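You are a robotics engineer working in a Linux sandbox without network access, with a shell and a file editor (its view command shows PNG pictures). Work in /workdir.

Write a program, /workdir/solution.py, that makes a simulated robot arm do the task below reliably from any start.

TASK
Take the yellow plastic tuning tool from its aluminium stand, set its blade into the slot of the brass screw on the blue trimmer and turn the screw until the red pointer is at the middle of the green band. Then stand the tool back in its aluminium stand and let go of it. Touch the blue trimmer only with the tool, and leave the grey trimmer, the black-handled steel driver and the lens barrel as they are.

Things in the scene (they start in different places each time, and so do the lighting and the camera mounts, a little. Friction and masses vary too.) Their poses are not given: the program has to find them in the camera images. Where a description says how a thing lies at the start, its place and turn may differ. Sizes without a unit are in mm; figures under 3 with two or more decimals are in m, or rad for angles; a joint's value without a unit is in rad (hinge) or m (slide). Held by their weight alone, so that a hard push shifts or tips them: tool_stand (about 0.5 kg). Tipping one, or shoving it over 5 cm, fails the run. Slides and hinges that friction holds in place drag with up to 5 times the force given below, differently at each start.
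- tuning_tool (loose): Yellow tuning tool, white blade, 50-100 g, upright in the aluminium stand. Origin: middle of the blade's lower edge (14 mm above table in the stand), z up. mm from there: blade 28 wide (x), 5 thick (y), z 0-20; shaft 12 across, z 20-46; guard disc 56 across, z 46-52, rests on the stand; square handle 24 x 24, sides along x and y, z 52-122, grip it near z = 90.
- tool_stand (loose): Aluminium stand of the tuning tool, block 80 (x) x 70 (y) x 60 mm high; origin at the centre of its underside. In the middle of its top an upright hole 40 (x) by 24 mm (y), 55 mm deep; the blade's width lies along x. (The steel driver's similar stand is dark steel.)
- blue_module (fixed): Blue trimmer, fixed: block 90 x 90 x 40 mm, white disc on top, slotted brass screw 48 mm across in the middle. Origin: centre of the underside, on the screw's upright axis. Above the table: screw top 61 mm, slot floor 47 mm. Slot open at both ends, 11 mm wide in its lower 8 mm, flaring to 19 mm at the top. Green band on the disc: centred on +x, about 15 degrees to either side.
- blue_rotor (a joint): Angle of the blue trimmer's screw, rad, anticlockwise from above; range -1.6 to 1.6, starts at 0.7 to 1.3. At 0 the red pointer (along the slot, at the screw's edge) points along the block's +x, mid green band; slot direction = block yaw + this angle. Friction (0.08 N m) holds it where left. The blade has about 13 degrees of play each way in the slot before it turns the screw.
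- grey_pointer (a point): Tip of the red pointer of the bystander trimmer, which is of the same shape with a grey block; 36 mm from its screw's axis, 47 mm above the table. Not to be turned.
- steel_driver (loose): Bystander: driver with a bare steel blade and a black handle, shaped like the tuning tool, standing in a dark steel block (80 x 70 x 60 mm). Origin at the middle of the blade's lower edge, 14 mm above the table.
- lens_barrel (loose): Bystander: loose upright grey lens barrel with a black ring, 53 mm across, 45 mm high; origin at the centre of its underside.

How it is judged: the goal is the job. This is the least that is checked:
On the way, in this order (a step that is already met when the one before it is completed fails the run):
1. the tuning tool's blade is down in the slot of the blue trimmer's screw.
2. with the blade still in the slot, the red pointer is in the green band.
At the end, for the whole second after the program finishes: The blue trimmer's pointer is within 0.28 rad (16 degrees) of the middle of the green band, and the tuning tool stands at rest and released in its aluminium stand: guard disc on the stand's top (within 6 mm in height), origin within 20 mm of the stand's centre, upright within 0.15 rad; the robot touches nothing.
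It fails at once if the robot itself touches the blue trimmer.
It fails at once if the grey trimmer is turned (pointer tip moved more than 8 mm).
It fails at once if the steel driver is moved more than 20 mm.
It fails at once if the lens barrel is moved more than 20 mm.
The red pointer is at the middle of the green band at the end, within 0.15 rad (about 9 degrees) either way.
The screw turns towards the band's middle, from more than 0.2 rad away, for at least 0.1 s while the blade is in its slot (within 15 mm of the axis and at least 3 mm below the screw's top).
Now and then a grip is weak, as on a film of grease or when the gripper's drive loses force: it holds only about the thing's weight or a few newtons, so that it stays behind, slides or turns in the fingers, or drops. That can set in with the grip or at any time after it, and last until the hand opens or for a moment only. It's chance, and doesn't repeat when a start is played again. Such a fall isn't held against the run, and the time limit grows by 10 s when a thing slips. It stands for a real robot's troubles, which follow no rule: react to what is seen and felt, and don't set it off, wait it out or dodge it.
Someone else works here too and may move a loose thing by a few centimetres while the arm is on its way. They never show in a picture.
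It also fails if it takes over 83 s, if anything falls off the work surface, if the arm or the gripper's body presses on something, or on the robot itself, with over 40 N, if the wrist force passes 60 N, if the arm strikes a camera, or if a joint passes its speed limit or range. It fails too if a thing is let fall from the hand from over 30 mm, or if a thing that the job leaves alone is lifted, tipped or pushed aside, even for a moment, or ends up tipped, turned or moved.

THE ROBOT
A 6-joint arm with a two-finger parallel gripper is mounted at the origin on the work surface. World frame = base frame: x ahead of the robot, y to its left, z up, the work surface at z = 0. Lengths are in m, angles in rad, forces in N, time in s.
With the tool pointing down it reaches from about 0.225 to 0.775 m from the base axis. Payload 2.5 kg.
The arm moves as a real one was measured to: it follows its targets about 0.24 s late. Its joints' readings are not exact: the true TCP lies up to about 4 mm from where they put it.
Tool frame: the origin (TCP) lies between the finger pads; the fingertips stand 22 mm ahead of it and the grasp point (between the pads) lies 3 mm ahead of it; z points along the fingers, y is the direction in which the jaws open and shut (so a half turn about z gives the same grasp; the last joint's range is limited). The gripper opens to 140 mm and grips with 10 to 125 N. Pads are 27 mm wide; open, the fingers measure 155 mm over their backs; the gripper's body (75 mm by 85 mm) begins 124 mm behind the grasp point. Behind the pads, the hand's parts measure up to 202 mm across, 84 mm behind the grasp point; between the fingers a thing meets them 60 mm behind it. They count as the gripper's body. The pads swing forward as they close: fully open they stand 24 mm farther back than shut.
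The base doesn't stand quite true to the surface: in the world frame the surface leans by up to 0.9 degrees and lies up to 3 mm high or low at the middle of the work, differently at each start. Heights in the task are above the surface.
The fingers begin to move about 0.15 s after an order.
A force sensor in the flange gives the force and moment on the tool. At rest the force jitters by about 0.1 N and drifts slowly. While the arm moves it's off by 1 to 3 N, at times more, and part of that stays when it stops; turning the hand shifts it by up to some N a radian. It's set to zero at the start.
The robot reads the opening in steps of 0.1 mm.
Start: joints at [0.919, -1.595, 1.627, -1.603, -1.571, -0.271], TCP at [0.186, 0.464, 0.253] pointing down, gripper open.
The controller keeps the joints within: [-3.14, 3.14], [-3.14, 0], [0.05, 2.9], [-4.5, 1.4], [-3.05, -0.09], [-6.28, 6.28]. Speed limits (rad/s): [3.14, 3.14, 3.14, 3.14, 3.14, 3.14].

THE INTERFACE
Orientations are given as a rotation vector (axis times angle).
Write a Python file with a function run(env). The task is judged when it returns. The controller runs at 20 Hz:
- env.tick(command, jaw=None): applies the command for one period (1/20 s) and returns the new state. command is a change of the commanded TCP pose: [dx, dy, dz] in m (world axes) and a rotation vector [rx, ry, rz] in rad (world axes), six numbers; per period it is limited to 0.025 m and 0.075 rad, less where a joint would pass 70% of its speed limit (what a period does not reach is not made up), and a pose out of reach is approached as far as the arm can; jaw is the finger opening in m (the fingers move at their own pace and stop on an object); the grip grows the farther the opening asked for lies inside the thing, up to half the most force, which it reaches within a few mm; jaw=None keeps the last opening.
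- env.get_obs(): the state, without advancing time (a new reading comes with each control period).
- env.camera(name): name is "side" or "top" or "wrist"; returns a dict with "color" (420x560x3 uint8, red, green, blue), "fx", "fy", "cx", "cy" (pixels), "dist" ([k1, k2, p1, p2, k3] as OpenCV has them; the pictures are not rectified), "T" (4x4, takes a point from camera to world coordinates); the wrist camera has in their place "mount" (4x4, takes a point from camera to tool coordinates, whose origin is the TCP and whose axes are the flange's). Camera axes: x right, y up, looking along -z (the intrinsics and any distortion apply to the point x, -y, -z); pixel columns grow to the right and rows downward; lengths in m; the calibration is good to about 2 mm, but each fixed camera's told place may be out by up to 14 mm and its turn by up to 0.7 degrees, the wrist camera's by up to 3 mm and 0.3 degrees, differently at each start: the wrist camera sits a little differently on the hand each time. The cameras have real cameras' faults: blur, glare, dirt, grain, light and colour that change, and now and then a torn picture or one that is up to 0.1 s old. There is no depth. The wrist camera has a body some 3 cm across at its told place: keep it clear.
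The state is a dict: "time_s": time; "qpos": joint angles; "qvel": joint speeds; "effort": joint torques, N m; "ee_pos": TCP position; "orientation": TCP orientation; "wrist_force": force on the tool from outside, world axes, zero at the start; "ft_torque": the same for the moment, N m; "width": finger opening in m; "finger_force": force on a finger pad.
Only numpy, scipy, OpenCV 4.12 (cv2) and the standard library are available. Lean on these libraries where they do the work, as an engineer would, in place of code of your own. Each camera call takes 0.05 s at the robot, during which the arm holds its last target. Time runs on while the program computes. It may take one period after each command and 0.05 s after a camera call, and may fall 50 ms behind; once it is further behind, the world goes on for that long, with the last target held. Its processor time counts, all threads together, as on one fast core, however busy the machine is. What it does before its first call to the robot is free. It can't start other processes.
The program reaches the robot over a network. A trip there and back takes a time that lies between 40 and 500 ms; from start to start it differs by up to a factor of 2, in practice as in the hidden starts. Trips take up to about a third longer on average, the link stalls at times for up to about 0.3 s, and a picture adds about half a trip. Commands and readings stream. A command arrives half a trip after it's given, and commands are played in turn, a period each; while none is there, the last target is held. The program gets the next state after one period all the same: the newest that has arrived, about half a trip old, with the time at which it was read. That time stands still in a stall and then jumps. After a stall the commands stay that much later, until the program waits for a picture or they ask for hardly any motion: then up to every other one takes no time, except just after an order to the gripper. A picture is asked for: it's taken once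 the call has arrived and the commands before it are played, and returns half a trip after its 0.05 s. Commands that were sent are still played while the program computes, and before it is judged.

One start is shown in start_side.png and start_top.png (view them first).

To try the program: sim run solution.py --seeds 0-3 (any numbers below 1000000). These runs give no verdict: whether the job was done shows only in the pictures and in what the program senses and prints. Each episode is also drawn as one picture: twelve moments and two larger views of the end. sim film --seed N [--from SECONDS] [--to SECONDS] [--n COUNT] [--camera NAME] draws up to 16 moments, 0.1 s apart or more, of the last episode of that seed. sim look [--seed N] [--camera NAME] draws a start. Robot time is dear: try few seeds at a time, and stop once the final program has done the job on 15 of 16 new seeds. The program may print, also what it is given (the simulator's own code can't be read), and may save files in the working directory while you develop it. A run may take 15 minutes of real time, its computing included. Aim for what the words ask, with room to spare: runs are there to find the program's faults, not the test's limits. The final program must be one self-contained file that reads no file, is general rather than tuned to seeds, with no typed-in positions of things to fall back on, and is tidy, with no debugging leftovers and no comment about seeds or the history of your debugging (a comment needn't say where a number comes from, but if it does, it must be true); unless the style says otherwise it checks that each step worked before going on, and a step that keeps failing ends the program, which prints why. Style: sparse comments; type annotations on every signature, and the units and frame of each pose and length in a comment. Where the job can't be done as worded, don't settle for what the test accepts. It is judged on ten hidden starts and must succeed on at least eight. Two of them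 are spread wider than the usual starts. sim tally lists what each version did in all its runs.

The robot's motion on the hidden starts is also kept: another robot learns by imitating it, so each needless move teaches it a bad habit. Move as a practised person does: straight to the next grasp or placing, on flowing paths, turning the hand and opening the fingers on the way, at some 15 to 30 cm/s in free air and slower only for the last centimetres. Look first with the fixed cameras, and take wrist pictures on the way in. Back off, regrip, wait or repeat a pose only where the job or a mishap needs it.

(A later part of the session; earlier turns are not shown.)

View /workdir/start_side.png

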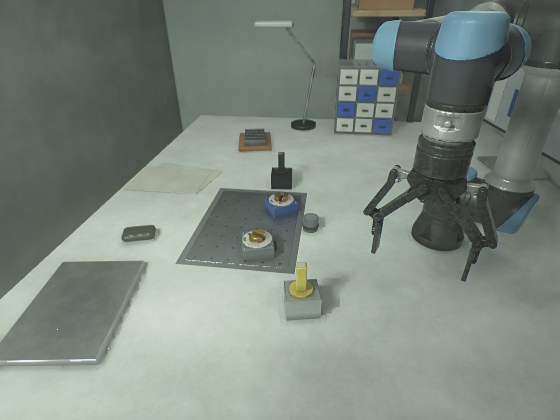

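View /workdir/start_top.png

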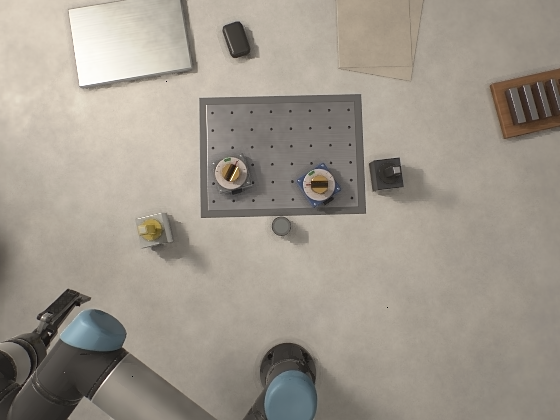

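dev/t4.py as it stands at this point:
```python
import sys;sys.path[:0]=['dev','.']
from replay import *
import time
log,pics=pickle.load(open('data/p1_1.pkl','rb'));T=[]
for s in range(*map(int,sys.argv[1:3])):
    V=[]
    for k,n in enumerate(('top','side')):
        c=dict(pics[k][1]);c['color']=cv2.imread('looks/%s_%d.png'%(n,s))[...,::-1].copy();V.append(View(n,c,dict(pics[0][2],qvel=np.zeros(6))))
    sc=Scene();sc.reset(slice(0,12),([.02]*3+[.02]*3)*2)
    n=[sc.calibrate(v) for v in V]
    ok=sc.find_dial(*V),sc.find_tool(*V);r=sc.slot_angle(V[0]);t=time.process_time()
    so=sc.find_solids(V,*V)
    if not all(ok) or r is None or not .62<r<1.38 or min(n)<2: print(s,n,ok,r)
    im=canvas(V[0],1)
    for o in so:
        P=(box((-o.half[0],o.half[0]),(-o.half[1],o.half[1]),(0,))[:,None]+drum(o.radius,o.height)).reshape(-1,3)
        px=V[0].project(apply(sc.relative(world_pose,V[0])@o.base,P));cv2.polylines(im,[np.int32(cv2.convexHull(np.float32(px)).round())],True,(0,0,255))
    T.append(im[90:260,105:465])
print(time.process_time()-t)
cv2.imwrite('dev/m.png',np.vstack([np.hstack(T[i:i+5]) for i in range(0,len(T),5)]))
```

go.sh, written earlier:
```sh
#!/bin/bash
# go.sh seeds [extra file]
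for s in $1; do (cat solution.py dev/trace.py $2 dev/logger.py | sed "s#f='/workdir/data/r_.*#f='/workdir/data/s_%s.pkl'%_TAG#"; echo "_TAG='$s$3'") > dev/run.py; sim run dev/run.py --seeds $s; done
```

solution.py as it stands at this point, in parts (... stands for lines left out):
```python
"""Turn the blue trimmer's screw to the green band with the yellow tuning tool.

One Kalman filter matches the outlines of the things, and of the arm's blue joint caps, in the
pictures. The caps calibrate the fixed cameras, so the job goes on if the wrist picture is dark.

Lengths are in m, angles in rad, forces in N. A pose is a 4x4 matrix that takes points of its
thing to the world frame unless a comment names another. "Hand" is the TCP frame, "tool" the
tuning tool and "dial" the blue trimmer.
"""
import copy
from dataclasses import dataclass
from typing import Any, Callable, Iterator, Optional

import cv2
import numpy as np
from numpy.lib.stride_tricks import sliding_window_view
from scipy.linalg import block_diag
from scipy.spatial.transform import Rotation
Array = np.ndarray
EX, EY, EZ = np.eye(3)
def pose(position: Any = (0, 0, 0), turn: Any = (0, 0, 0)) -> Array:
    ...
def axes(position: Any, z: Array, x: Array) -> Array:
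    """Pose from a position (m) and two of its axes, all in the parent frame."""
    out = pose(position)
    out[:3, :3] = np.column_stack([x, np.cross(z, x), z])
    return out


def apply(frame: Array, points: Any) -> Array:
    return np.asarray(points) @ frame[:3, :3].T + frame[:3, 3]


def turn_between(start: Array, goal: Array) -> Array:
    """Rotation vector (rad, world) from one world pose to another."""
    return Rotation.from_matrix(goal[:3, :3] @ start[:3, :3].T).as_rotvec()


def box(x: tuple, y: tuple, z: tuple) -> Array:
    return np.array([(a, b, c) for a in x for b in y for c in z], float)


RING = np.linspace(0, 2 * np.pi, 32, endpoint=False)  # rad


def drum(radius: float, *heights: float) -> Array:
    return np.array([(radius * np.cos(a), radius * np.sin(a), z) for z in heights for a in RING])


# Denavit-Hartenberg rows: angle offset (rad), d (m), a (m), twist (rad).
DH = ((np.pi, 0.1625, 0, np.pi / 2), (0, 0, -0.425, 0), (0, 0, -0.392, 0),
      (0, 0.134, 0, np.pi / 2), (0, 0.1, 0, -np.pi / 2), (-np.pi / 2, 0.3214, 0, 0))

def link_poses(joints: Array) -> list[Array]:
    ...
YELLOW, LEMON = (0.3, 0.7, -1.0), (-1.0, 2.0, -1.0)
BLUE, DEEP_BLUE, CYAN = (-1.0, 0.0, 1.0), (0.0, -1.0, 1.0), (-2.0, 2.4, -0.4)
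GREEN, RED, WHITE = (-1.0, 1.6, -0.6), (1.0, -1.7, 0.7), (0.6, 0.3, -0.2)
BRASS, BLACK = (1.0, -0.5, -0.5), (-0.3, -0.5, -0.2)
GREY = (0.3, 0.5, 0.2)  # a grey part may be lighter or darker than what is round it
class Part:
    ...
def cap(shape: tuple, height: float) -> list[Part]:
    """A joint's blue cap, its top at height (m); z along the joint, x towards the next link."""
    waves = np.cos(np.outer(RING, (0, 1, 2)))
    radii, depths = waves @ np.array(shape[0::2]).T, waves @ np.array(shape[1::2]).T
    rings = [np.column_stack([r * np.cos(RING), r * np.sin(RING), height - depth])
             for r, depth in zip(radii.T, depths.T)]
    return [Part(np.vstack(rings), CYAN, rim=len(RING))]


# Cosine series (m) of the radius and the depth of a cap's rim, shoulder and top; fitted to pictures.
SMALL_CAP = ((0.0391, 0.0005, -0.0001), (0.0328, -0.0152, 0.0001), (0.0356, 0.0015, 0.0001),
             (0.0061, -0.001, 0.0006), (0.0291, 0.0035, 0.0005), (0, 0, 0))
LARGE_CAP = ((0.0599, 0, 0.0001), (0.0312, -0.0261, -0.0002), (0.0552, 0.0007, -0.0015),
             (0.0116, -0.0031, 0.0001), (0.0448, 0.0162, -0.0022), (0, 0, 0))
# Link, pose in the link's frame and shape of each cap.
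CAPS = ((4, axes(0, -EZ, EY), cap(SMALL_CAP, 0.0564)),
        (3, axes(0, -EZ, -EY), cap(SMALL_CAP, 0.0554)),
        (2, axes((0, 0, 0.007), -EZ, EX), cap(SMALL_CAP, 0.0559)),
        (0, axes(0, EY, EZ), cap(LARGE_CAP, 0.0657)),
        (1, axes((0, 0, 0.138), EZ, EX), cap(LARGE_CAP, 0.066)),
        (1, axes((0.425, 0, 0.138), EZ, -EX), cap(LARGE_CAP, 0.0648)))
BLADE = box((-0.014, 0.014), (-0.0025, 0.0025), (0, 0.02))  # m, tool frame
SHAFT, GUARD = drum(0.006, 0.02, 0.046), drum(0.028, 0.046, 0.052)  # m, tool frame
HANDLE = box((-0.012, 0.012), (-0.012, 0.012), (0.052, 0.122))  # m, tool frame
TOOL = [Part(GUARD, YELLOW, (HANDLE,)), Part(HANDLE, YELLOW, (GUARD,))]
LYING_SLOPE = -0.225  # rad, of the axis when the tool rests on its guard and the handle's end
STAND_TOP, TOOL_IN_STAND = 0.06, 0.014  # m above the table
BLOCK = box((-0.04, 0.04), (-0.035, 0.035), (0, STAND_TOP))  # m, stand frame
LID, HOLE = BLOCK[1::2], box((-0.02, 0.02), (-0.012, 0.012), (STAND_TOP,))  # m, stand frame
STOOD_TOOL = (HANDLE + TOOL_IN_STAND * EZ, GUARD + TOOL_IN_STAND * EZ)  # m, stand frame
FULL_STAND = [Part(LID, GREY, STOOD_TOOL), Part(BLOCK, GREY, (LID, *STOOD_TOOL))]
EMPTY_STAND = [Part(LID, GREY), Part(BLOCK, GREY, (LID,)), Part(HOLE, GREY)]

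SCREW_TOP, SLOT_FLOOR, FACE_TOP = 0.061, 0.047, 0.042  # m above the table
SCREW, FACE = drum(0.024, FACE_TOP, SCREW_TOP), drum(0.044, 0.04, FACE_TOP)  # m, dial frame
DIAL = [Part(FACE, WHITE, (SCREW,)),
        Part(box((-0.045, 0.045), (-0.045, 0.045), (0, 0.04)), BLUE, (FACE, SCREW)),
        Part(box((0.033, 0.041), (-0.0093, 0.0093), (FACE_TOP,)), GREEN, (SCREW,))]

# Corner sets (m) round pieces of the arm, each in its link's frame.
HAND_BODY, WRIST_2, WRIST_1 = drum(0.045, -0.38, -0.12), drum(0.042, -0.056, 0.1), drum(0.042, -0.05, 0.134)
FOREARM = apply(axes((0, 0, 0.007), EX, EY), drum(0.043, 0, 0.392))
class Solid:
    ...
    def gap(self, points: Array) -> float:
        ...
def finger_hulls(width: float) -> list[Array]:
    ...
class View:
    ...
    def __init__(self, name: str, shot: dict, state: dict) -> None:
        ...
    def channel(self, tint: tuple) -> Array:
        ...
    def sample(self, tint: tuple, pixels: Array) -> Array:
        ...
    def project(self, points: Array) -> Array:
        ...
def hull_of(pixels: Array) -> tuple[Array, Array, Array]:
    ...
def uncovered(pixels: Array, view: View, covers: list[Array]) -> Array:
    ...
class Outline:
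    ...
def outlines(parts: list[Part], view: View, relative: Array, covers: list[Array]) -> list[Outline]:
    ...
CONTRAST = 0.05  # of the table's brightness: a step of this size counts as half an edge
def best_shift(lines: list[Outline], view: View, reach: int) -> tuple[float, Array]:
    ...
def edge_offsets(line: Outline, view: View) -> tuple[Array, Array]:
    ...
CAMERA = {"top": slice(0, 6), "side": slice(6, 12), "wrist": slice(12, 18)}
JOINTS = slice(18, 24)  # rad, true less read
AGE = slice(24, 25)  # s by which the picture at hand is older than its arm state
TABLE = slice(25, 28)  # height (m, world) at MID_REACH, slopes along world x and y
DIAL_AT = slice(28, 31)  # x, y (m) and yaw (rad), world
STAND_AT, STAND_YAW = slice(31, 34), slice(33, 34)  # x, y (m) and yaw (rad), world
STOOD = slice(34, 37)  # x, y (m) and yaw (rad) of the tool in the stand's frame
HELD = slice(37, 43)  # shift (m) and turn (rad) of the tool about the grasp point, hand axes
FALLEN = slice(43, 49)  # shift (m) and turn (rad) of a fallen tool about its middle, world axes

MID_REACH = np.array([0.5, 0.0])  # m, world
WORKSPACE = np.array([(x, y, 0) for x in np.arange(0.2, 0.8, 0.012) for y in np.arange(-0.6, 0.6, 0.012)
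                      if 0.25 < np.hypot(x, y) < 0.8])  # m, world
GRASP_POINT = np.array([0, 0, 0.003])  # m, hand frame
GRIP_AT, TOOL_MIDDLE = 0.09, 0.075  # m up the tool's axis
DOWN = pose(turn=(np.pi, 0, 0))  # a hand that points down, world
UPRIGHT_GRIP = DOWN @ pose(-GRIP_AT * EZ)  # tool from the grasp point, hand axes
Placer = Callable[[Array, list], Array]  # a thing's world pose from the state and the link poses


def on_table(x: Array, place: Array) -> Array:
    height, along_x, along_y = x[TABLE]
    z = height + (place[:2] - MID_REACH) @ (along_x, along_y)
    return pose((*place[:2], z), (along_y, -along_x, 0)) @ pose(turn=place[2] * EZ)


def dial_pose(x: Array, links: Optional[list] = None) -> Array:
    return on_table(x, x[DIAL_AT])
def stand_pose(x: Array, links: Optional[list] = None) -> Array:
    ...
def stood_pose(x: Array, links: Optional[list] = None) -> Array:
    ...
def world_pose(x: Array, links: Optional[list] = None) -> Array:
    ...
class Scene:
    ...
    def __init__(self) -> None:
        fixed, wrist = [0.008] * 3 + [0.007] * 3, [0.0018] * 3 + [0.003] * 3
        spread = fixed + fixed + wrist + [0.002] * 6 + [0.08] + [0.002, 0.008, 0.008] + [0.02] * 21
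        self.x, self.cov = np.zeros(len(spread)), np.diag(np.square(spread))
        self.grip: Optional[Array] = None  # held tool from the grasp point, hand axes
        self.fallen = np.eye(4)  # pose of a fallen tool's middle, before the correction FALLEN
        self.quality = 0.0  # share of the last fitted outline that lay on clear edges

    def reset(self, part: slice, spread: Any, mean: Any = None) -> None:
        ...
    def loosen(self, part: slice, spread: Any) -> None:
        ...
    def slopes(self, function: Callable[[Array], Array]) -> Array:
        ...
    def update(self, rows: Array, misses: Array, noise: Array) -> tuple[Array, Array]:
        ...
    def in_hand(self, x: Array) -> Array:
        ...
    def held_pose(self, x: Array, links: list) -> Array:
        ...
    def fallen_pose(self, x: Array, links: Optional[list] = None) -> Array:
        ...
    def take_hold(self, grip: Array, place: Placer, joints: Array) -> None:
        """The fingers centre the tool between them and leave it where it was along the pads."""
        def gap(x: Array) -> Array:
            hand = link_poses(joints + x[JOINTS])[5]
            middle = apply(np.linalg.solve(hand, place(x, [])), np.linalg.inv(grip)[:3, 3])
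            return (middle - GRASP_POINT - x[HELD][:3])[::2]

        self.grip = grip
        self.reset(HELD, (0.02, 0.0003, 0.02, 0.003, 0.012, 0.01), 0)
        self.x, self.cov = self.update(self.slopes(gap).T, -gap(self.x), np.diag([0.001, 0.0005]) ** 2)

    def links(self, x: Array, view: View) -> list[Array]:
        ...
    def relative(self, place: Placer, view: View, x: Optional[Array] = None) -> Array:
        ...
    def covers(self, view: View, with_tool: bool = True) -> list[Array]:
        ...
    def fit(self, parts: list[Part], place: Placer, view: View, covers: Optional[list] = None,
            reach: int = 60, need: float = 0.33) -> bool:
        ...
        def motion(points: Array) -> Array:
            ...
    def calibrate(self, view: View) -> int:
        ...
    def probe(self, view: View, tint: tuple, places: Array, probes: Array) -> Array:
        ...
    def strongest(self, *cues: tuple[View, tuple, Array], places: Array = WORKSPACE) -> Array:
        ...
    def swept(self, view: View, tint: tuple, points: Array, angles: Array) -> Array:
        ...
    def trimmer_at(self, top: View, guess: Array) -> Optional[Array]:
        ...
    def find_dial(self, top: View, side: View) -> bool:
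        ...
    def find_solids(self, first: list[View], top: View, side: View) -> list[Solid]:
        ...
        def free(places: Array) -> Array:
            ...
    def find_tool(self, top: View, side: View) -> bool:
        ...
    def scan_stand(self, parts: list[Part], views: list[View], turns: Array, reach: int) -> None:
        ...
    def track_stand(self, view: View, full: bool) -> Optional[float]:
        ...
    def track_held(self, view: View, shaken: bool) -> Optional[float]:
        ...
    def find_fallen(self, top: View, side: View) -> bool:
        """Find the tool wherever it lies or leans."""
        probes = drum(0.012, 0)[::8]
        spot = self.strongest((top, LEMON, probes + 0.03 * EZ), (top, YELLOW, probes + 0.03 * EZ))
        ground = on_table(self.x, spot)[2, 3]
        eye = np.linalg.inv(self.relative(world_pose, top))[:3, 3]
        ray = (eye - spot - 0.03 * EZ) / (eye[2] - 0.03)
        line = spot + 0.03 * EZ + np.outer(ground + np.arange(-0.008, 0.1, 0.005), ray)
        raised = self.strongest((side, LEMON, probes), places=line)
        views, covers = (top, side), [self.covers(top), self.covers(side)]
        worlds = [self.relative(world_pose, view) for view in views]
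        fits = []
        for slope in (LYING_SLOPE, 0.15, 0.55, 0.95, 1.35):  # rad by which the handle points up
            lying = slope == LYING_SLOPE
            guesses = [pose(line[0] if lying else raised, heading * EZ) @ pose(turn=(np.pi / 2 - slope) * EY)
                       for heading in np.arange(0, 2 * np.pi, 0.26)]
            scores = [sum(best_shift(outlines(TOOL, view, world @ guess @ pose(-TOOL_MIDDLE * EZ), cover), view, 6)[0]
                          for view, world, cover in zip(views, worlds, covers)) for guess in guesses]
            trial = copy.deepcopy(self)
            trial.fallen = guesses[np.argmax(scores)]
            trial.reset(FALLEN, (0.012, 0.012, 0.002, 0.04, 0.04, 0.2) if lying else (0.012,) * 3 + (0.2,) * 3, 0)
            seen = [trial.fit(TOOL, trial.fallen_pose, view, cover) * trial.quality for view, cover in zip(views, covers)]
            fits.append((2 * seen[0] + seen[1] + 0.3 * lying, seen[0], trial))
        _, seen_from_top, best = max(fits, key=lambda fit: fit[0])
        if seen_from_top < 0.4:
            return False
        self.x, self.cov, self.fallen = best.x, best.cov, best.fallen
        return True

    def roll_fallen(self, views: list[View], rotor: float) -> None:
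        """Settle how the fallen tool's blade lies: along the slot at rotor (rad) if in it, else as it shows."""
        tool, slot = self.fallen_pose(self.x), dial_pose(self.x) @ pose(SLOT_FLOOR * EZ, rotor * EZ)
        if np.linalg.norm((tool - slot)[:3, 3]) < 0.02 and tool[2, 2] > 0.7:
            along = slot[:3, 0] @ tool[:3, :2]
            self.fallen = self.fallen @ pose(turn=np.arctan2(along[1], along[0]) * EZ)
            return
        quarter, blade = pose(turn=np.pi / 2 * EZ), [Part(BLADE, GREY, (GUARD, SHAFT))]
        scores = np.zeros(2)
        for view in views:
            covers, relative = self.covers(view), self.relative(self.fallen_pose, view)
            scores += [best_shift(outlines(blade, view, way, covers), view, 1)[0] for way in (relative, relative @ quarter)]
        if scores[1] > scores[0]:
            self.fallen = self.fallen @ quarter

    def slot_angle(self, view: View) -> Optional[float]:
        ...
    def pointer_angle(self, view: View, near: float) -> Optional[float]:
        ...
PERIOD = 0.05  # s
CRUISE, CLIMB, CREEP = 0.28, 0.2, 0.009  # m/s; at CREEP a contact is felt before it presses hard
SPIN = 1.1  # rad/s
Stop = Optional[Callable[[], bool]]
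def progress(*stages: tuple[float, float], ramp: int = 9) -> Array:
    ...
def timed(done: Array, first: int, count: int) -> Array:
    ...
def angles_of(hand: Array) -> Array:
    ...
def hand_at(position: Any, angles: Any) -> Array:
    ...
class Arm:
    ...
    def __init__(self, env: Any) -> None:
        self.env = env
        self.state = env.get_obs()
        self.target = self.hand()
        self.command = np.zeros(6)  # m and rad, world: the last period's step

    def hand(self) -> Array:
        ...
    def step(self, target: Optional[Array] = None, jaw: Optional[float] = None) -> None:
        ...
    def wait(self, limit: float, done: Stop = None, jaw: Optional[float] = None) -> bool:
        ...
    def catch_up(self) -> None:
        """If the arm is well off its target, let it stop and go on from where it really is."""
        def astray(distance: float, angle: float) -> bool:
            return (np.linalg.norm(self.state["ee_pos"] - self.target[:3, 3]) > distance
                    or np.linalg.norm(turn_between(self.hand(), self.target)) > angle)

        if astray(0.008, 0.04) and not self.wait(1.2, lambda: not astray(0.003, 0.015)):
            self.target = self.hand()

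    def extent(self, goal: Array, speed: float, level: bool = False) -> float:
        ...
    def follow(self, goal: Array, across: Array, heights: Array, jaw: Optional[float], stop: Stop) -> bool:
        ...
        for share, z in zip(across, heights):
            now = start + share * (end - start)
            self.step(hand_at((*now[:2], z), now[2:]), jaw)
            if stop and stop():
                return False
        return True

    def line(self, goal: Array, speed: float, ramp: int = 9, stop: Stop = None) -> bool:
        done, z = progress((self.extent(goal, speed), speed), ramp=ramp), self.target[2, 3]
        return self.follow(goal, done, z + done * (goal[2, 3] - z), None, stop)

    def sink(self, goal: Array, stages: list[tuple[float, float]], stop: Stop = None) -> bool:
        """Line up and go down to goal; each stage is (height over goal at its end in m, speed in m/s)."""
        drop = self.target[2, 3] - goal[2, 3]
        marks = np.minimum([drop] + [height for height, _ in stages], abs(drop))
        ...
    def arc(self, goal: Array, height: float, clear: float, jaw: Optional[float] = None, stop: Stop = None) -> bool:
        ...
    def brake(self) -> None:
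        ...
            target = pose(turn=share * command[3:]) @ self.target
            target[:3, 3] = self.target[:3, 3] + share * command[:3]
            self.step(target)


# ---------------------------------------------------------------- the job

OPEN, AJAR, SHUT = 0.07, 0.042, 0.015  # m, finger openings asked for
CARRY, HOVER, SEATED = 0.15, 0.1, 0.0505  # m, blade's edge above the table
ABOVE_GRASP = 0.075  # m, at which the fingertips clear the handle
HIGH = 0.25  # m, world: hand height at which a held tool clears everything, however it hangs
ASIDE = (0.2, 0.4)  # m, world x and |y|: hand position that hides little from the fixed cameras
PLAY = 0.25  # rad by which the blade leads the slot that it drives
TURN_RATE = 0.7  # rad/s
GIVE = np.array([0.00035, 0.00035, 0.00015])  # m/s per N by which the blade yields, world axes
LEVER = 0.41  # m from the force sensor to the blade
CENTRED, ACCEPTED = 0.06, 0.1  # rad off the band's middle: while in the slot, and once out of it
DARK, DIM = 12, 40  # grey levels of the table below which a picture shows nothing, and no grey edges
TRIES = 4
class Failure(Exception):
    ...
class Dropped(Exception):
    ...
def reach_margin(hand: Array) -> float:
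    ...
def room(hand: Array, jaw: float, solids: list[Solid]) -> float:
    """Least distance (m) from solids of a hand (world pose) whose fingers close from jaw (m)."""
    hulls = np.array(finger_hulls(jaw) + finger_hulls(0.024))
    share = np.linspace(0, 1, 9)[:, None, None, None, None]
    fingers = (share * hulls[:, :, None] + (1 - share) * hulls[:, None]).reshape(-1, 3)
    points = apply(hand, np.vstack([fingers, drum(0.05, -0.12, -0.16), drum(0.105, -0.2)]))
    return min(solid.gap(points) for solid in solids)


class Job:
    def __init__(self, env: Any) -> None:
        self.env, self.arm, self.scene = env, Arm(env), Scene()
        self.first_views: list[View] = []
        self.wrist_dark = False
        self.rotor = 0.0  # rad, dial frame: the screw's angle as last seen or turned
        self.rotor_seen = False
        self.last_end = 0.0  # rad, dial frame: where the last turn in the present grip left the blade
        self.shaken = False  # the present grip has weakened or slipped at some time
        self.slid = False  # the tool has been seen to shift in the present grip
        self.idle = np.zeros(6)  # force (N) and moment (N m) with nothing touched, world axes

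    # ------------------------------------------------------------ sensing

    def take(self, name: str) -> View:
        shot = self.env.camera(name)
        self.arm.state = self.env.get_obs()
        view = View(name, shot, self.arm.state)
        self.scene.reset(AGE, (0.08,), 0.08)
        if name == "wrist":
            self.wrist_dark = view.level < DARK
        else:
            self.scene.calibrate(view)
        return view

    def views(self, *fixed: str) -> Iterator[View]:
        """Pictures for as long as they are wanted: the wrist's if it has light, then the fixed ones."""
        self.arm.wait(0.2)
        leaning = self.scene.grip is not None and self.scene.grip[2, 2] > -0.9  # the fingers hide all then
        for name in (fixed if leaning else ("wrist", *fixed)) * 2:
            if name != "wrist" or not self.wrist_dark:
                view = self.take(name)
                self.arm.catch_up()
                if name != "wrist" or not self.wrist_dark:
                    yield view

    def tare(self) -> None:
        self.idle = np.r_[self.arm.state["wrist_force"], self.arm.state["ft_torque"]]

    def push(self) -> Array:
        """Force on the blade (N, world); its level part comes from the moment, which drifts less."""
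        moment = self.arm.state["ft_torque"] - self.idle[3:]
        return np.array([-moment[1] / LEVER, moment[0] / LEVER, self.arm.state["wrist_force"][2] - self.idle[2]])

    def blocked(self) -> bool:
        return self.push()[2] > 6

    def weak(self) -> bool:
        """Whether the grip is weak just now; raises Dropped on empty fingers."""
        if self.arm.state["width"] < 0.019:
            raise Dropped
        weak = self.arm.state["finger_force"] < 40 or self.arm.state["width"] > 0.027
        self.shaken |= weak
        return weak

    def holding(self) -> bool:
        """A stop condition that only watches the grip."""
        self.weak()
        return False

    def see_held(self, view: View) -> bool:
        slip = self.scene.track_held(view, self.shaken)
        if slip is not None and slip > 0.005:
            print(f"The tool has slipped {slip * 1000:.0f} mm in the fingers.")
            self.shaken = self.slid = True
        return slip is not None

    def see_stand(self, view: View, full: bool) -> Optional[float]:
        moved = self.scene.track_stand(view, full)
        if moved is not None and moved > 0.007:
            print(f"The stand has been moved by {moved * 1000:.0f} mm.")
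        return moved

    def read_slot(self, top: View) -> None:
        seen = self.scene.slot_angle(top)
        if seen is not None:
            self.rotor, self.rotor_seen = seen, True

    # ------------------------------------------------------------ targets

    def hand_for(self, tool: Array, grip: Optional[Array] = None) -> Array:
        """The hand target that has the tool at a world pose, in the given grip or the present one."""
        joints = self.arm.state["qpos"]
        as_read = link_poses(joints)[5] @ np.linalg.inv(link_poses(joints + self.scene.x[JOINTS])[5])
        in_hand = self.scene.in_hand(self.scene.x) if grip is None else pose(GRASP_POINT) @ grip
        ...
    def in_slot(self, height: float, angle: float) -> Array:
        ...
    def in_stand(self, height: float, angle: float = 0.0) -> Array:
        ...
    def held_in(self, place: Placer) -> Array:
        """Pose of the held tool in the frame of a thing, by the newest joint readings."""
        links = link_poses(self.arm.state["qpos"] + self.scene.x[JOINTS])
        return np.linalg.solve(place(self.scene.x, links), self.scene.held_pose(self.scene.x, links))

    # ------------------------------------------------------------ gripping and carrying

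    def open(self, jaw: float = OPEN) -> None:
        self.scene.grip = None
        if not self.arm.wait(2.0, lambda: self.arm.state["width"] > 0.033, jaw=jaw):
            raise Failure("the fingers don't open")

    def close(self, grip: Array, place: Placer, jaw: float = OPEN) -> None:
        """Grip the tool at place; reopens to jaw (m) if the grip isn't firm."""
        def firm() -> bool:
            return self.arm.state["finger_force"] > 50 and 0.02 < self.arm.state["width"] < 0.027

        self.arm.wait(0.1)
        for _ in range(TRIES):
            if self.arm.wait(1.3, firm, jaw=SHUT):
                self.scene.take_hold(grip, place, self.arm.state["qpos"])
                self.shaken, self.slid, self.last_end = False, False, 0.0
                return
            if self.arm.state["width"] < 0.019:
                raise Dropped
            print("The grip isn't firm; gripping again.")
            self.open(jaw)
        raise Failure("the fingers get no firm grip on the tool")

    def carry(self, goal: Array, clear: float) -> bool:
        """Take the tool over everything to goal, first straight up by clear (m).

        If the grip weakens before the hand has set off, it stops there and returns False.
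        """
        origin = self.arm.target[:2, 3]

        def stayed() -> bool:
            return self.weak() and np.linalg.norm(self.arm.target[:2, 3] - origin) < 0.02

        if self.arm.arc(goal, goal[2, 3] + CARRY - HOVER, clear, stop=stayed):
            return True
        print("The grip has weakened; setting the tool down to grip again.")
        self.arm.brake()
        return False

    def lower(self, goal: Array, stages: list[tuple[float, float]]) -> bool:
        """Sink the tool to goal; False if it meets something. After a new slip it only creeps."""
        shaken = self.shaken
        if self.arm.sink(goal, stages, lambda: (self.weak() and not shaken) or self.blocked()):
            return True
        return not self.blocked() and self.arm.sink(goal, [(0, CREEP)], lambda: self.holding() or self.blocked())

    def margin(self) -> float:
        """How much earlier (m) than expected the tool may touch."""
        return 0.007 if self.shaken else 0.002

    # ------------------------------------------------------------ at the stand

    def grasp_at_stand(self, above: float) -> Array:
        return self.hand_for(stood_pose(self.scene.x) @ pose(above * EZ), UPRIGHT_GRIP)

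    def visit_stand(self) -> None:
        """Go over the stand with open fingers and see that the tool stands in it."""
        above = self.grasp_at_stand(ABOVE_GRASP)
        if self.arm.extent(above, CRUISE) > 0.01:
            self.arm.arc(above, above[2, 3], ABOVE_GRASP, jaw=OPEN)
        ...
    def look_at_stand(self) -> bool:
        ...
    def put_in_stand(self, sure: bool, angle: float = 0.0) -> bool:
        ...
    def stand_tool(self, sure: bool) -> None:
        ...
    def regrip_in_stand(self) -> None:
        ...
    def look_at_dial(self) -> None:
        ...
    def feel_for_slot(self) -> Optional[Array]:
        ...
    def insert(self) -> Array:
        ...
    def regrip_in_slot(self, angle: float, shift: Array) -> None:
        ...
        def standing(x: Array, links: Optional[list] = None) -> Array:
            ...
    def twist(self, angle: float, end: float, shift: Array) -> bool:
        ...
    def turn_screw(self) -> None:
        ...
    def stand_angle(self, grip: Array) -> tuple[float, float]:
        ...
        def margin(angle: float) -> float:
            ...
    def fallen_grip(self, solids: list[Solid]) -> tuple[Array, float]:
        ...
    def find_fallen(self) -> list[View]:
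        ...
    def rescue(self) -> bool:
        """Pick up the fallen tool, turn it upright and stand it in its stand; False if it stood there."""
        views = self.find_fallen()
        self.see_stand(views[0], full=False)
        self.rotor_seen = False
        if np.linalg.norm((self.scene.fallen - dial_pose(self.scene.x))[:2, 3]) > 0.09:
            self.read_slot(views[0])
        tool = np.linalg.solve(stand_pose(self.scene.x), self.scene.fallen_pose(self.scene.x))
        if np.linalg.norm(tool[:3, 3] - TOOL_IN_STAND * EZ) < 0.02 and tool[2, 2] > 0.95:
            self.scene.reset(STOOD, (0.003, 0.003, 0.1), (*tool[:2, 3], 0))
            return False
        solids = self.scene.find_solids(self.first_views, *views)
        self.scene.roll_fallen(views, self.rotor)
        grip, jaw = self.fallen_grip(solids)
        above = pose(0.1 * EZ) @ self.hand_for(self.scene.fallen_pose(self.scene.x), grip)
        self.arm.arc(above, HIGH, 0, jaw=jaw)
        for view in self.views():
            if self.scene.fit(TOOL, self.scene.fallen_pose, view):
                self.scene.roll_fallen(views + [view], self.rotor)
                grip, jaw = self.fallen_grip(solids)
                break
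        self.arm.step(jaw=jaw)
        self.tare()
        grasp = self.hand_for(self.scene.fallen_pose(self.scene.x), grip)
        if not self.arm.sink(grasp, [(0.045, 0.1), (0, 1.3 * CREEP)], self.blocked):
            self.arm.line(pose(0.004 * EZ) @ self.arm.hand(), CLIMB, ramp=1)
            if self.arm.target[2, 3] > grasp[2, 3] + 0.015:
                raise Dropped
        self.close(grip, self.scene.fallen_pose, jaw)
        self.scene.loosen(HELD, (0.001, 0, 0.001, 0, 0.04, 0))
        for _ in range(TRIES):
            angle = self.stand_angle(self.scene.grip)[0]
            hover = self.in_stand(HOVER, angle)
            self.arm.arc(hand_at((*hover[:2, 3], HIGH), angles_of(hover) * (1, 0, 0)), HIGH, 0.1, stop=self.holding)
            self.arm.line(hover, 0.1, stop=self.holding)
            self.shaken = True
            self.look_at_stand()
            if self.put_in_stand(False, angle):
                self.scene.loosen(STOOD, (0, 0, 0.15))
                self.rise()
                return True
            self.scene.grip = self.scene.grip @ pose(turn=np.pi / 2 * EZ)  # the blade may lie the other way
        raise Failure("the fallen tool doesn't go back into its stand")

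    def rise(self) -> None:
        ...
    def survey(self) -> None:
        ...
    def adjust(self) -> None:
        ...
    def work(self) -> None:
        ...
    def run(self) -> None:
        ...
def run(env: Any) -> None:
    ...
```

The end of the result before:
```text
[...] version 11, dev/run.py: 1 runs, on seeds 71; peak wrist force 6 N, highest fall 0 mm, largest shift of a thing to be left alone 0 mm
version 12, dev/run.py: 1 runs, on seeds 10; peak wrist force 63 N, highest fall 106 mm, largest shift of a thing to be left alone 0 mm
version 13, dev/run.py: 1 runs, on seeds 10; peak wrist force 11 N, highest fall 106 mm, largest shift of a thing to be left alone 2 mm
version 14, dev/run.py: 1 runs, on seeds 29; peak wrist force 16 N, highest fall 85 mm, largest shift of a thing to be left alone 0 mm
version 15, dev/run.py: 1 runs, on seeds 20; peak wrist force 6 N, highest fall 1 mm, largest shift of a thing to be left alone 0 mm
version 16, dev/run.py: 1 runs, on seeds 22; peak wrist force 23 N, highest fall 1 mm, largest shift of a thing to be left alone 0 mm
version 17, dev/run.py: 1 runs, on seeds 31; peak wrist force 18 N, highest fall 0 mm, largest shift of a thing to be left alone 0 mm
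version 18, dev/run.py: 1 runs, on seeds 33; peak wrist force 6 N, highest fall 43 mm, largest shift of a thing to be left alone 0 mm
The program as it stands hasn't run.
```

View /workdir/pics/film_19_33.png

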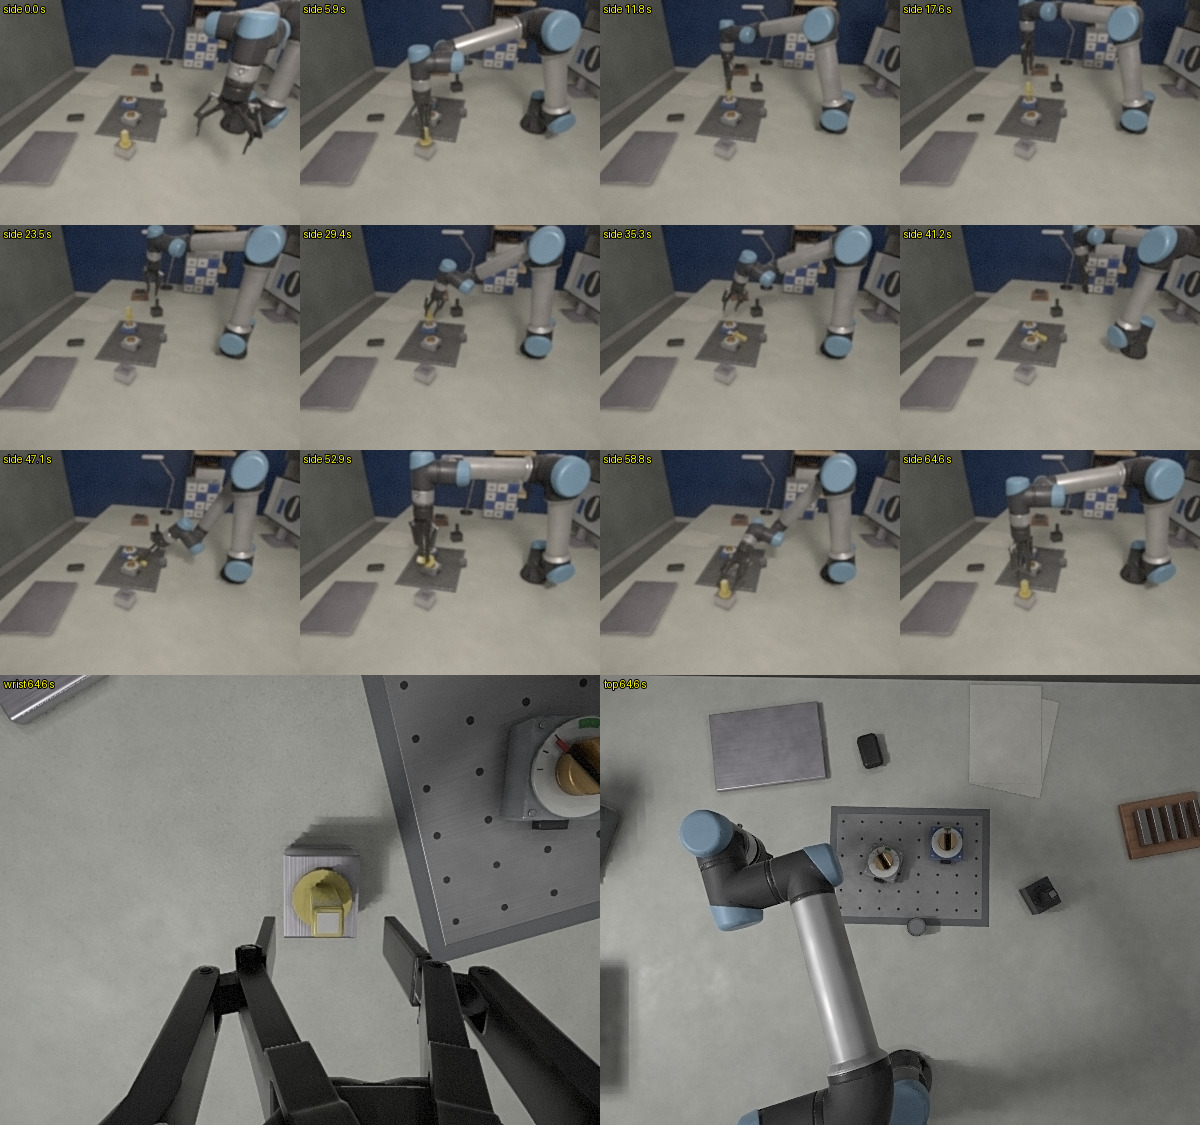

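```bash
cd /workdir && cat dev/show.py; cat dev/go.sh; python3 dev/show.py data/s_33d.pkl 26:35:3 | cut -c1-200
```

```text
import sys,pickle,numpy as np,cv2
from scipy.spatial.transform import Rotation as R
np.set_printoptions(suppress=True,linewidth=220,precision=2,floatmode='fixed',sign=' ')
log,pics=pickle.load(open(sys.argv[1],'rb'));p=pics[0][2]['ee_pos'].copy();r=R.from_rotvec(pics[0][2]['orientation'])
rng=[tuple(map(int,a.split(':'))) for a in sys.argv[2:]]
for i,(c,j,o) in enumerate(log):
    p+=c[:3];r=R.from_rotvec(c[3:])*r
    if any(i in range(*g) for g in rng):
        M=R.from_rotvec(o['orientation']).as_matrix();y=np.arctan2(M[1,0],M[0,0]);Z=R.from_euler('z',-y);Mt=r.as_matrix()
        print(i,'%.2f'%o['time_s'],'tg',p*1e3,'%.3f'%np.arctan2(Mt[1,0],Mt[0,0]),'err',Z.apply(o['ee_pos']-p)*1e3,'y %.3f'%y,'F',Z.apply(o['wrist_force']),'M',Z.apply(o['ft_torque']),'w %.1f ff %.0f'%(o['width']*1e3,o['finger_force']),j or '')
#!/bin/bash
# go.sh seeds [extra file]
for s in $1; do (cat solution.py dev/trace.py $2 dev/logger.py | sed "s#f='/workdir/data/r_.*#f='/workdir/data/s_%s.pkl'%_TAG#"; echo "_TAG='$s$3'") > dev/run.py; sim run dev/run.py --seeds $s; done
26 2.23 tg [ 487.42  351.60  252.13] -0.037 err [-88.24  95.78   1.31] y 0.458 F [-0.20  1.06 -1.01] M [ 0.01 -0.01  0.00] w 70.0 ff 0 0.07
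29 2.37 tg [ 525.36  337.44  240.55] -0.192 err [-103.54   84.57   12.96] y 0.317 F [-0.84 -0.56 -1.05] M [ 0.02 -0.00  0.00] w 70.0 ff 0 0.07
32 2.52 tg [ 548.71  328.72  215.16] -0.287 err [-99.33  56.62  38.38] y 0.148 F [ 0.60  1.04  0.27] M [ 0.01  0.00  0.01] w 70.0 ff 0 0.07
```

```bash
cd /workdir && python3 dev/show.py data/s_33d.pkl 480:660:4 | cut -c1-200; sim film --seed 33 --from 27 --to 35 --n 12 --camera wrist
```

```text
480 27.93 tg [639.61 -94.13 133.63] 2.043 err [-0.00  0.00  6.05] y 2.043 F [ 0.39  1.45 -0.55] M [ 0.37 -0.78  0.00] w 50.1 ff 0 
484 28.17 tg [639.61 -94.13 131.30] 2.043 err [ 0.02 -0.01  5.54] y 2.043 F [ 0.58  2.12 -0.43] M [ 0.36 -0.78 -0.01] w 50.1 ff 0 
488 28.37 tg [639.61 -94.13 128.96] 2.043 err [-0.01  0.00  5.57] y 2.043 F [ 0.17  0.89 -0.27] M [ 0.38 -0.77 -0.01] w 50.1 ff 0 
492 28.57 tg [639.61 -94.13 126.62] 2.043 err [-0.01 -0.04  5.58] y 2.043 F [ 0.07  1.68 -0.31] M [ 0.38 -0.77 -0.01] w 50.1 ff 0 
496 28.77 tg [639.61 -94.13 124.28] 2.043 err [-0.03 -0.03  5.61] y 2.043 F [ 0.52  1.22 -0.69] M [ 0.35 -0.77  0.00] w 50.1 ff 0 
500 28.97 tg [639.61 -94.13 121.94] 2.043 err [-0.02 -0.00  5.57] y 2.043 F [ 0.18  1.22 -0.33] M [ 0.37 -0.78 -0.01] w 50.1 ff 0 
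504 29.17 tg [639.61 -94.13 119.72] 2.043 err [-0.01 -0.06  5.51] y 2.043 F [ 0.23  0.87  0.05] M [ 0.36 -0.79 -0.01] w 50.1 ff 0 
508 29.37 tg [639.61 -94.13 119.02] 2.043 err [ 0.01 -0.03  3.81] y 2.043 F [ 0.52  0.93 -0.22] M [ 0.36 -0.78  0.00] w 50.1 ff 0 
512 29.55 tg [639.61 -94.13 119.02] 2.043 err [-0.00 -0.04  1.77] y 2.043 F [ 0.35  1.15  0.27] M [ 0.37 -0.78 -0.00] w 50.1 ff 0 0.015
516 29.55 tg [639.61 -94.13 119.02] 2.043 err [-0.00 -0.04  1.77] y 2.043 F [ 0.35  1.15  0.27] M [ 0.37 -0.78 -0.00] w 50.1 ff 0 0.015
520 29.97 tg [639.61 -94.13 119.02] 2.043 err [-0.02 -0.02  0.16] y 2.043 F [-0.05  1.31 -0.47] M [ 0.36 -0.77 -0.01] w 50.1 ff 0 0.015
524 30.17 tg [639.61 -94.13 119.02] 2.043 err [-0.39 -0.38  0.84] y 2.043 F [ 0.38  0.14  3.18] M [-0.39 -0.18  0.21] w 28.4 ff 59 0.015
528 30.36 tg [639.61 -94.13 119.02] 2.043 err [-0.30 -0.43  0.85] y 2.043 F [-0.09  0.36  3.32] M [-0.31 -0.12  0.17] w 28.4 ff 59 0.015
532 30.57 tg [639.61 -94.13 119.02] 2.043 err [-0.29 -0.43  0.85] y 2.043 F [ 0.07  0.42  3.22] M [-0.31 -0.12  0.17] w 28.4 ff 59 0.015
536 30.76 tg [639.61 -94.13 119.02] 2.043 err [-0.28 -0.44  0.83] y 2.043 F [-0.31  0.45  3.21] M [-0.31 -0.09  0.18] w 28.4 ff 59 0.015
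540 30.96 tg [639.61 -94.13 119.02] 2.043 err [-0.33 -0.43  0.89] y 2.043 F [-0.21  0.42  3.15] M [-0.32 -0.10  0.19] w 28.4 ff 59 0.05
544 31.16 tg [639.61 -94.13 119.02] 2.043 err [-0.26 -0.41  0.78] y 2.043 F [ 0.46  1.50  0.04] M [ 0.14 -0.80  0.12] w 30.8 ff 26 0.05
548 31.32 tg [639.61 -94.13 119.02] 2.043 err [ 0.01  0.01 -0.00] y 2.043 F [ 0.85  1.31 -0.81] M [ 0.40 -0.83 -0.01] w 50.1 ff 0 0.015
552 31.57 tg [639.61 -94.13 119.02] 2.043 err [ 0.01 -0.01 -0.01] y 2.043 F [ 0.64  1.20 -0.70] M [ 0.38 -0.79 -0.02] w 50.1 ff 0 0.015
556 31.76 tg [639.61 -94.13 119.02] 2.043 err [-0.23  0.06  0.20] y 2.043 F [-0.55  1.63 -0.75] M [ 0.50 -0.26 -0.18] w 28.7 ff 60 0.015
560 31.97 tg [639.61 -94.13 119.02] 2.043 err [-0.24  0.04  0.20] y 2.043 F [-0.82  1.59 -0.67] M [ 0.50 -0.28 -0.17] w 28.7 ff 60 0.015
564 32.14 tg [639.61 -94.13 119.02] 2.043 err [-0.24  0.03  0.23] y 2.043 F [-0.66  1.48 -0.60] M [ 0.46 -0.27 -0.17] w 28.7 ff 60 0.015
568 32.36 tg [639.61 -94.13 119.02] 2.043 err [-0.24  0.06  0.18] y 2.043 F [-0.70  1.57 -0.59] M [ 0.49 -0.29 -0.17] w 28.7 ff 60 0.015
572 32.56 tg [639.61 -94.13 119.02] 2.043 err [-0.23  0.07  0.20] y 2.043 F [-0.51  1.62 -0.62] M [ 0.48 -0.28 -0.20] w 28.7 ff 60 0.05
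576 32.76 tg [639.61 -94.13 119.02] 2.043 err [-0.24  0.07  0.17] y 2.043 F [-0.48  1.76 -0.65] M [ 0.48 -0.27 -0.17] w 28.7 ff 60 0.05
580 32.97 tg [639.61 -94.13 119.02] 2.043 err [-0.03  0.01  0.01] y 2.043 F [ 0.63  1.26 -0.70] M [ 0.37 -0.78 -0.01] w 42.7 ff 0 0.05
584 33.17 tg [639.61 -94.13 119.02] 2.043 err [ 0.02 -0.01  0.01] y 2.044 F [ 0.70  1.30 -0.85] M [ 0.36 -0.78 -0.01] w 50.1 ff 0 0.015
588 33.37 tg [639.61 -94.13 119.02] 2.043 err [ 0.01 -0.01  0.01] y 2.043 F [ 0.45  1.29 -0.91] M [ 0.37 -0.78 -0.00] w 50.1 ff 0 0.015
592 33.57 tg [639.61 -94.13 119.02] 2.043 err [ 0.01 -0.01  0.06] y 2.043 F [ 0.39  1.32 -0.98] M [ 0.37 -0.77 -0.00] w 23.5 ff 0 0.015
596 33.76 tg [639.61 -94.13 119.02] 2.043 err [-0.00 -0.01  0.01] y 2.043 F [ 0.53  1.41 -0.86] M [ 0.37 -0.77  0.01] w 15.0 ff 0 0.015
600 33.97 tg [639.61 -94.13 119.02] 2.043 err [-0.02 -0.01  0.01] y 2.043 F [ 0.46  1.53 -0.70] M [ 0.37 -0.79 -0.00] w 15.0 ff 0 0.015
604 34.17 tg [639.61 -94.13 119.02] 2.043 err [-0.02 -0.01  0.05] y 2.043 F [ 0.52  1.44 -0.87] M [ 0.36 -0.76 -0.01] w 15.0 ff 0 0.015
608 34.37 tg [639.61 -94.13 119.02] 2.043 err [-0.00  0.01  0.02] y 2.043 F [ 0.30  1.42 -0.88] M [ 0.35 -0.78 -0.01] w 15.0 ff 0 
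612 34.55 tg [639.61 -94.13 122.08] 2.043 err [ 0.01 -0.01 -3.04] y 2.043 F [ 0.34  1.17 -0.94] M [ 0.35 -0.79 -0.01] w 15.0 ff 0 0.07
616 34.76 tg [639.61 -94.13 147.27] 2.043 err [ -0.01   0.01 -28.22] y 2.043 F [ 0.44  1.26 -0.78] M [ 0.38 -0.78 -0.00] w 15.0 ff 0 0.07
620 34.95 tg [639.61 -94.13 184.51] 2.043 err [  0.07   0.05 -63.02] y 2.044 F [ 0.16  1.23 -1.13] M [ 0.39 -0.81 -0.02] w 49.8 ff 0 0.07
624 35.12 tg [633.59 -98.32 221.75] 2.005 err [  0.92  -7.29 -86.23] y 2.044 F [ 0.86  1.37 -1.45] M [ 0.38 -0.83 -0.00] w 70.0 ff 0 0.07
628 35.37 tg [ 606.44 -117.22  246.95] 1.829 err [  5.02 -40.32 -73.59] y 2.043 F [ 0.16  0.58 -0.23] M [ 0.35 -0.78 -0.01] w 70.0 ff 0 0.07
632 35.57 tg [ 573.26 -140.30  250.00] 1.614 err [ 12.08 -73.63 -40.82] y 2.007 F [ 0.61  1.02 -0.69] M [ 0.29 -0.76  0.04] w 70.0 ff 0 0.07
636 35.77 tg [ 540.08 -163.39  250.00] 1.400 err [ 26.25 -85.92 -13.39] y 1.873 F [ 0.30  0.49  0.64] M [ 0.30 -0.72  0.01] w 70.0 ff 0 0.07
640 35.95 tg [ 506.90 -186.47  250.00] 1.185 err [ 44.12 -85.96  -3.57] y 1.696 F [ 0.84  2.17 -0.19] M [ 0.31 -0.68  0.01] w 70.0 ff 0 0.07
644 36.17 tg [ 473.72 -209.55  250.00] 0.970 err [ 60.58 -71.82  -0.86] y 1.469 F [ 1.81  0.88 -0.73] M [ 0.30 -0.65 -0.01] w 70.0 ff 0 0.07
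648 36.36 tg [ 440.54 -232.64  250.00] 0.756 err [ 75.20 -59.13  -0.35] y 1.264 F [ 1.56  0.47 -1.02] M [ 0.28 -0.58  0.00] w 70.0 ff 0 0.07
652 36.56 tg [ 407.37 -255.72  250.00] 0.541 err [ 85.89 -41.80  -0.19] y 1.050 F [ 0.22  0.36 -0.49] M [ 0.26 -0.54  0.00] w 70.0 ff 0 0.07
656 36.75 tg [ 374.19 -278.81  250.00] 0.327 err [ 94.16 -23.76  -0.14] y 0.844 F [ 0.54 -0.17 -0.95] M [ 0.22 -0.47  0.01] w 70.0 ff 0 0.07
picture: /workdir/pics/part_1_33.png
```

```bash
cd /workdir && cp solution.py dev/solution_before_tidy.py && python3 - <<'E'
s=open('solution.py').read()
def rep(a,b):
    global s
    assert s.count(a)==1,(s.count(a),a)
    s=s.replace(a,b)
rep('''            seen = [trial.fit(TOOL, trial.fallen_pose, view, cover) * trial.quality for view, cover in zip(views, covers)]
''','''            seen = [trial.fit(TOOL, trial.fallen_pose, view, cover) * trial.quality
                    for view, cover in zip(views, covers)]
''')
rep('''            scores += [best_shift(outlines(blade, view, way, covers), view, 1)[0] for way in (relative, relative @ quarter)]
''','''            scores += [best_shift(outlines(blade, view, way, covers), view, 1)[0]
                       for way in (relative, relative @ quarter)]
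''')
rep('''OPEN, AJAR, SHUT = 0.07, 0.042, 0.015  # m, finger openings asked for
''','''OPEN, AJAR, SHUT = 0.07, 0.042, 0.015  # m, finger openings asked for
EMPTY, SQUARE, ASKEW = 0.019, 0.027, 0.032  # m, widest openings read on nothing, the handle, a skewed handle
''')
rep('''        if self.arm.state["width"] < 0.019:
            raise Dropped
        weak = self.arm.state["finger_force"] < 40 or self.arm.state["width"] > 0.027
''','''        if self.arm.state["width"] < EMPTY:
            raise Dropped
        weak = self.arm.state["finger_force"] < 40 or self.arm.state["width"] > SQUARE
''')
rep('''    def close(self, grip: Array, place: Placer, jaw: float = OPEN) -> None:
        """Grip the tool at place; reopens to jaw (m) if the grip isn't firm."""
        def firm() -> bool:
            return self.arm.state["finger_force"] > 50 and 0.02 < self.arm.state["width"] < 0.027
''','''    def close(self, grip: Array, place: Placer, jaw: float = OPEN, widest: float = SQUARE) -> None:
        """Grip the tool at place; reopens to jaw (m) unless the grip is firm at under widest (m)."""
        def firm() -> bool:
            return self.arm.state["finger_force"] > 50 and EMPTY < self.arm.state["width"] < widest
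''')
rep('''            if self.arm.state["width"] < 0.019:
                raise Dropped
            print''','''            if self.arm.state["width"] < EMPTY:
                raise Dropped
            print''')
rep('''        self.close(grip, self.scene.fallen_pose, jaw)
''','''        self.close(grip, self.scene.fallen_pose, jaw, ASKEW)
''')
rep('''        if not self.arm.wait(2.0, lambda: self.arm.state["width"] > 0.033, jaw=jaw):''',
    '''        if not self.arm.wait(2.0, lambda: self.arm.state["width"] > ASKEW, jaw=jaw):''')
rep('''    def open(self, jaw: float = OPEN) -> None:
''','''    def open(self, jaw: float = OPEN) -> None:
        """Let go, opening the fingers to jaw (m)."""
''')
rep('''def apply(frame: Array, points: Any) -> Array:
''','''def apply(frame: Array, points: Any) -> Array:
    """Points (m) of a frame in its parent frame."""
''')
rep('''def box(x: tuple, y: tuple, z: tuple) -> Array:
''','''def box(x: Any, y: Any, z: Any) -> Array:
    """All points with the given coordinates (m)."""
''')
rep('''def drum(radius: float, *heights: float) -> Array:
''','''def drum(radius: float, *heights: float) -> Array:
    """Rings of points of a radius (m) round the z axis, at heights (m)."""
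''')
rep('''def on_table(x: Array, place: Array) -> Array:
''','''def on_table(x: Array, place: Array) -> Array:
    """World pose of a thing that stands at place: x, y (m) and yaw (rad), world."""
''')
rep('''        """The fingers centre the tool between them and leave it where it was along the pads."""''',
    '''        """Begin a grip (tool from the grasp point, hand axes): the pads centre the tool between them."""''')
rep('''    def line(self, goal: Array, speed: float, ramp: int = 9, stop: Stop = None) -> bool:
''','''    def line(self, goal: Array, speed: float, ramp: int = 9, stop: Stop = None) -> bool:
        """Go straight to goal at speed (m/s); False if stopped."""
''')
rep('''    def grasp_at_stand(self, above: float) -> Array:
''','''    def grasp_at_stand(self, above: float) -> Array:
        """Hand target (world) so far above (m) the grasp on the stood tool."""
''')
rep('''        """Take the tool over everything to goal, first straight up by clear (m).''','''        """Take the tool over everything to the hand target goal (world), first straight up by clear (m).''')
rep('''        """Sink the tool to goal; False if it meets something. After a new slip it only creeps."""''',
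    '''        """Sink to the hand target goal (world); False if the tool meets something. After a slip it creeps."""''')
rep('''    # ------------------------------------------------------------ targets
''','''    # ------------------------------------------------------------ hand targets (world poses)
''')
rep('''# Link, pose in the link's frame and shape of each cap.''','''# Link, pose (m) in the link's frame and shape of each cap.''')
rep('''DIAL = [Part(FACE''','''DIAL = [Part(FACE''')
rep('''UPRIGHT_GRIP = DOWN @ pose(-GRIP_AT * EZ)  # tool from the grasp point, hand axes''','''UPRIGHT_GRIP = DOWN @ pose(-GRIP_AT * EZ)  # pose (m) of the tool from the grasp point, hand axes''')
rep('''        self.grip: Optional[Array] = None  # held tool from the grasp point, hand axes
        self.fallen = np.eye(4)  # pose of a fallen tool's middle, before the correction FALLEN''','''        self.grip: Optional[Array] = None  # pose (m) of the held tool from the grasp point, hand axes
        self.fallen = np.eye(4)  # world pose (m) of a fallen tool's middle, before the correction FALLEN''')
rep('''        self.target = self.hand()
        self.command''','''        self.target = self.hand()  # the commanded hand pose (m, world)
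        self.command''')
rep('''Lengths are in m, angles in rad, forces in N. A pose''','''Lengths are in m, angles in rad, forces in N, times in s. A pose''')
rep('''A pose is a 4x4 matrix that takes points of its
thing to the world frame unless a comment names another. "Hand" is the TCP frame, "tool" the
tuning tool and "dial" the blue trimmer.''','''A pose is a 4x4 matrix that takes
points of its thing to the world frame unless a comment names another. "Hand" is the TCP frame,
"tool" the tuning tool and "dial" the blue trimmer.''')
open('solution.py','w').write(s)
E
python3 - <<'E'
import ast,re,collections
src=open('/workdir/solution.py').read();t=ast.parse(src)
for n in ast.walk(t):
    if isinstance(n,ast.FunctionDef):
        a=n.args
        miss=[x.arg for x in a.args+a.kwonlyargs+([a.vararg] if a.vararg else []) if x.annotation is None and x.arg!='self']
        if miss or n.returns is None: print('annot',n.name,miss)
used=collections.Counter()
defs=set()
for n in ast.walk(t):
    if isinstance(n,ast.Name): (used.update([n.id]) if isinstance(n.ctx,ast.Load) else defs.add(n.id))
    elif isinstance(n,ast.Attribute): (used.update([n.attr]) if isinstance(n.ctx,ast.Load) else defs.add(n.attr))
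    elif isinstance(n,(ast.FunctionDef,ast.ClassDef)): defs.add(n.name)
    elif isinstance(n,ast.alias): defs.add((n.asname or n.name))
print('unused',sorted(d for d in defs if not used[d]))
for n in ast.walk(t):
    if isinstance(n,ast.FunctionDef):
        loads={m.id for m in ast.walk(n) if isinstance(m,ast.Name) and isinstance(m.ctx,ast.Load)}
        st={m.id for m in ast.walk(n) if isinstance(m,ast.Name) and isinstance(m.ctx,ast.Store)}|{x.arg for x in n.args.args}
        u=st-loads-{'_','self'}
        if u: print('local unused',n.name,u)
print([i+1 for i,l in enumerate(src.split('\n')) if len(l)>120], re.findall(r'(?i)seed|debug|todo|open\(\S*["\']',src))
E
cd /workdir && python3 -c "import solution" && time python3 dev/t4.py 0 80
```

```text
unused ['_', '__init__']
local unused dial_pose {'links'}
local unused stand_pose {'links'}
local unused stood_pose {'links'}
local unused world_pose {'links', 'x'}
local unused fallen_pose {'links'}
local unused standing {'links'}
[] []
21 [1, 3] (True, True) 0.800000000000002
31 [1, 3] (True, True) 1.1400000000000023
33 [1, 3] (True, True) 1.2000000000000024
0.09030104500000036

real	0m30.019s
user	0m28.249s
sys	0m2.123s
```

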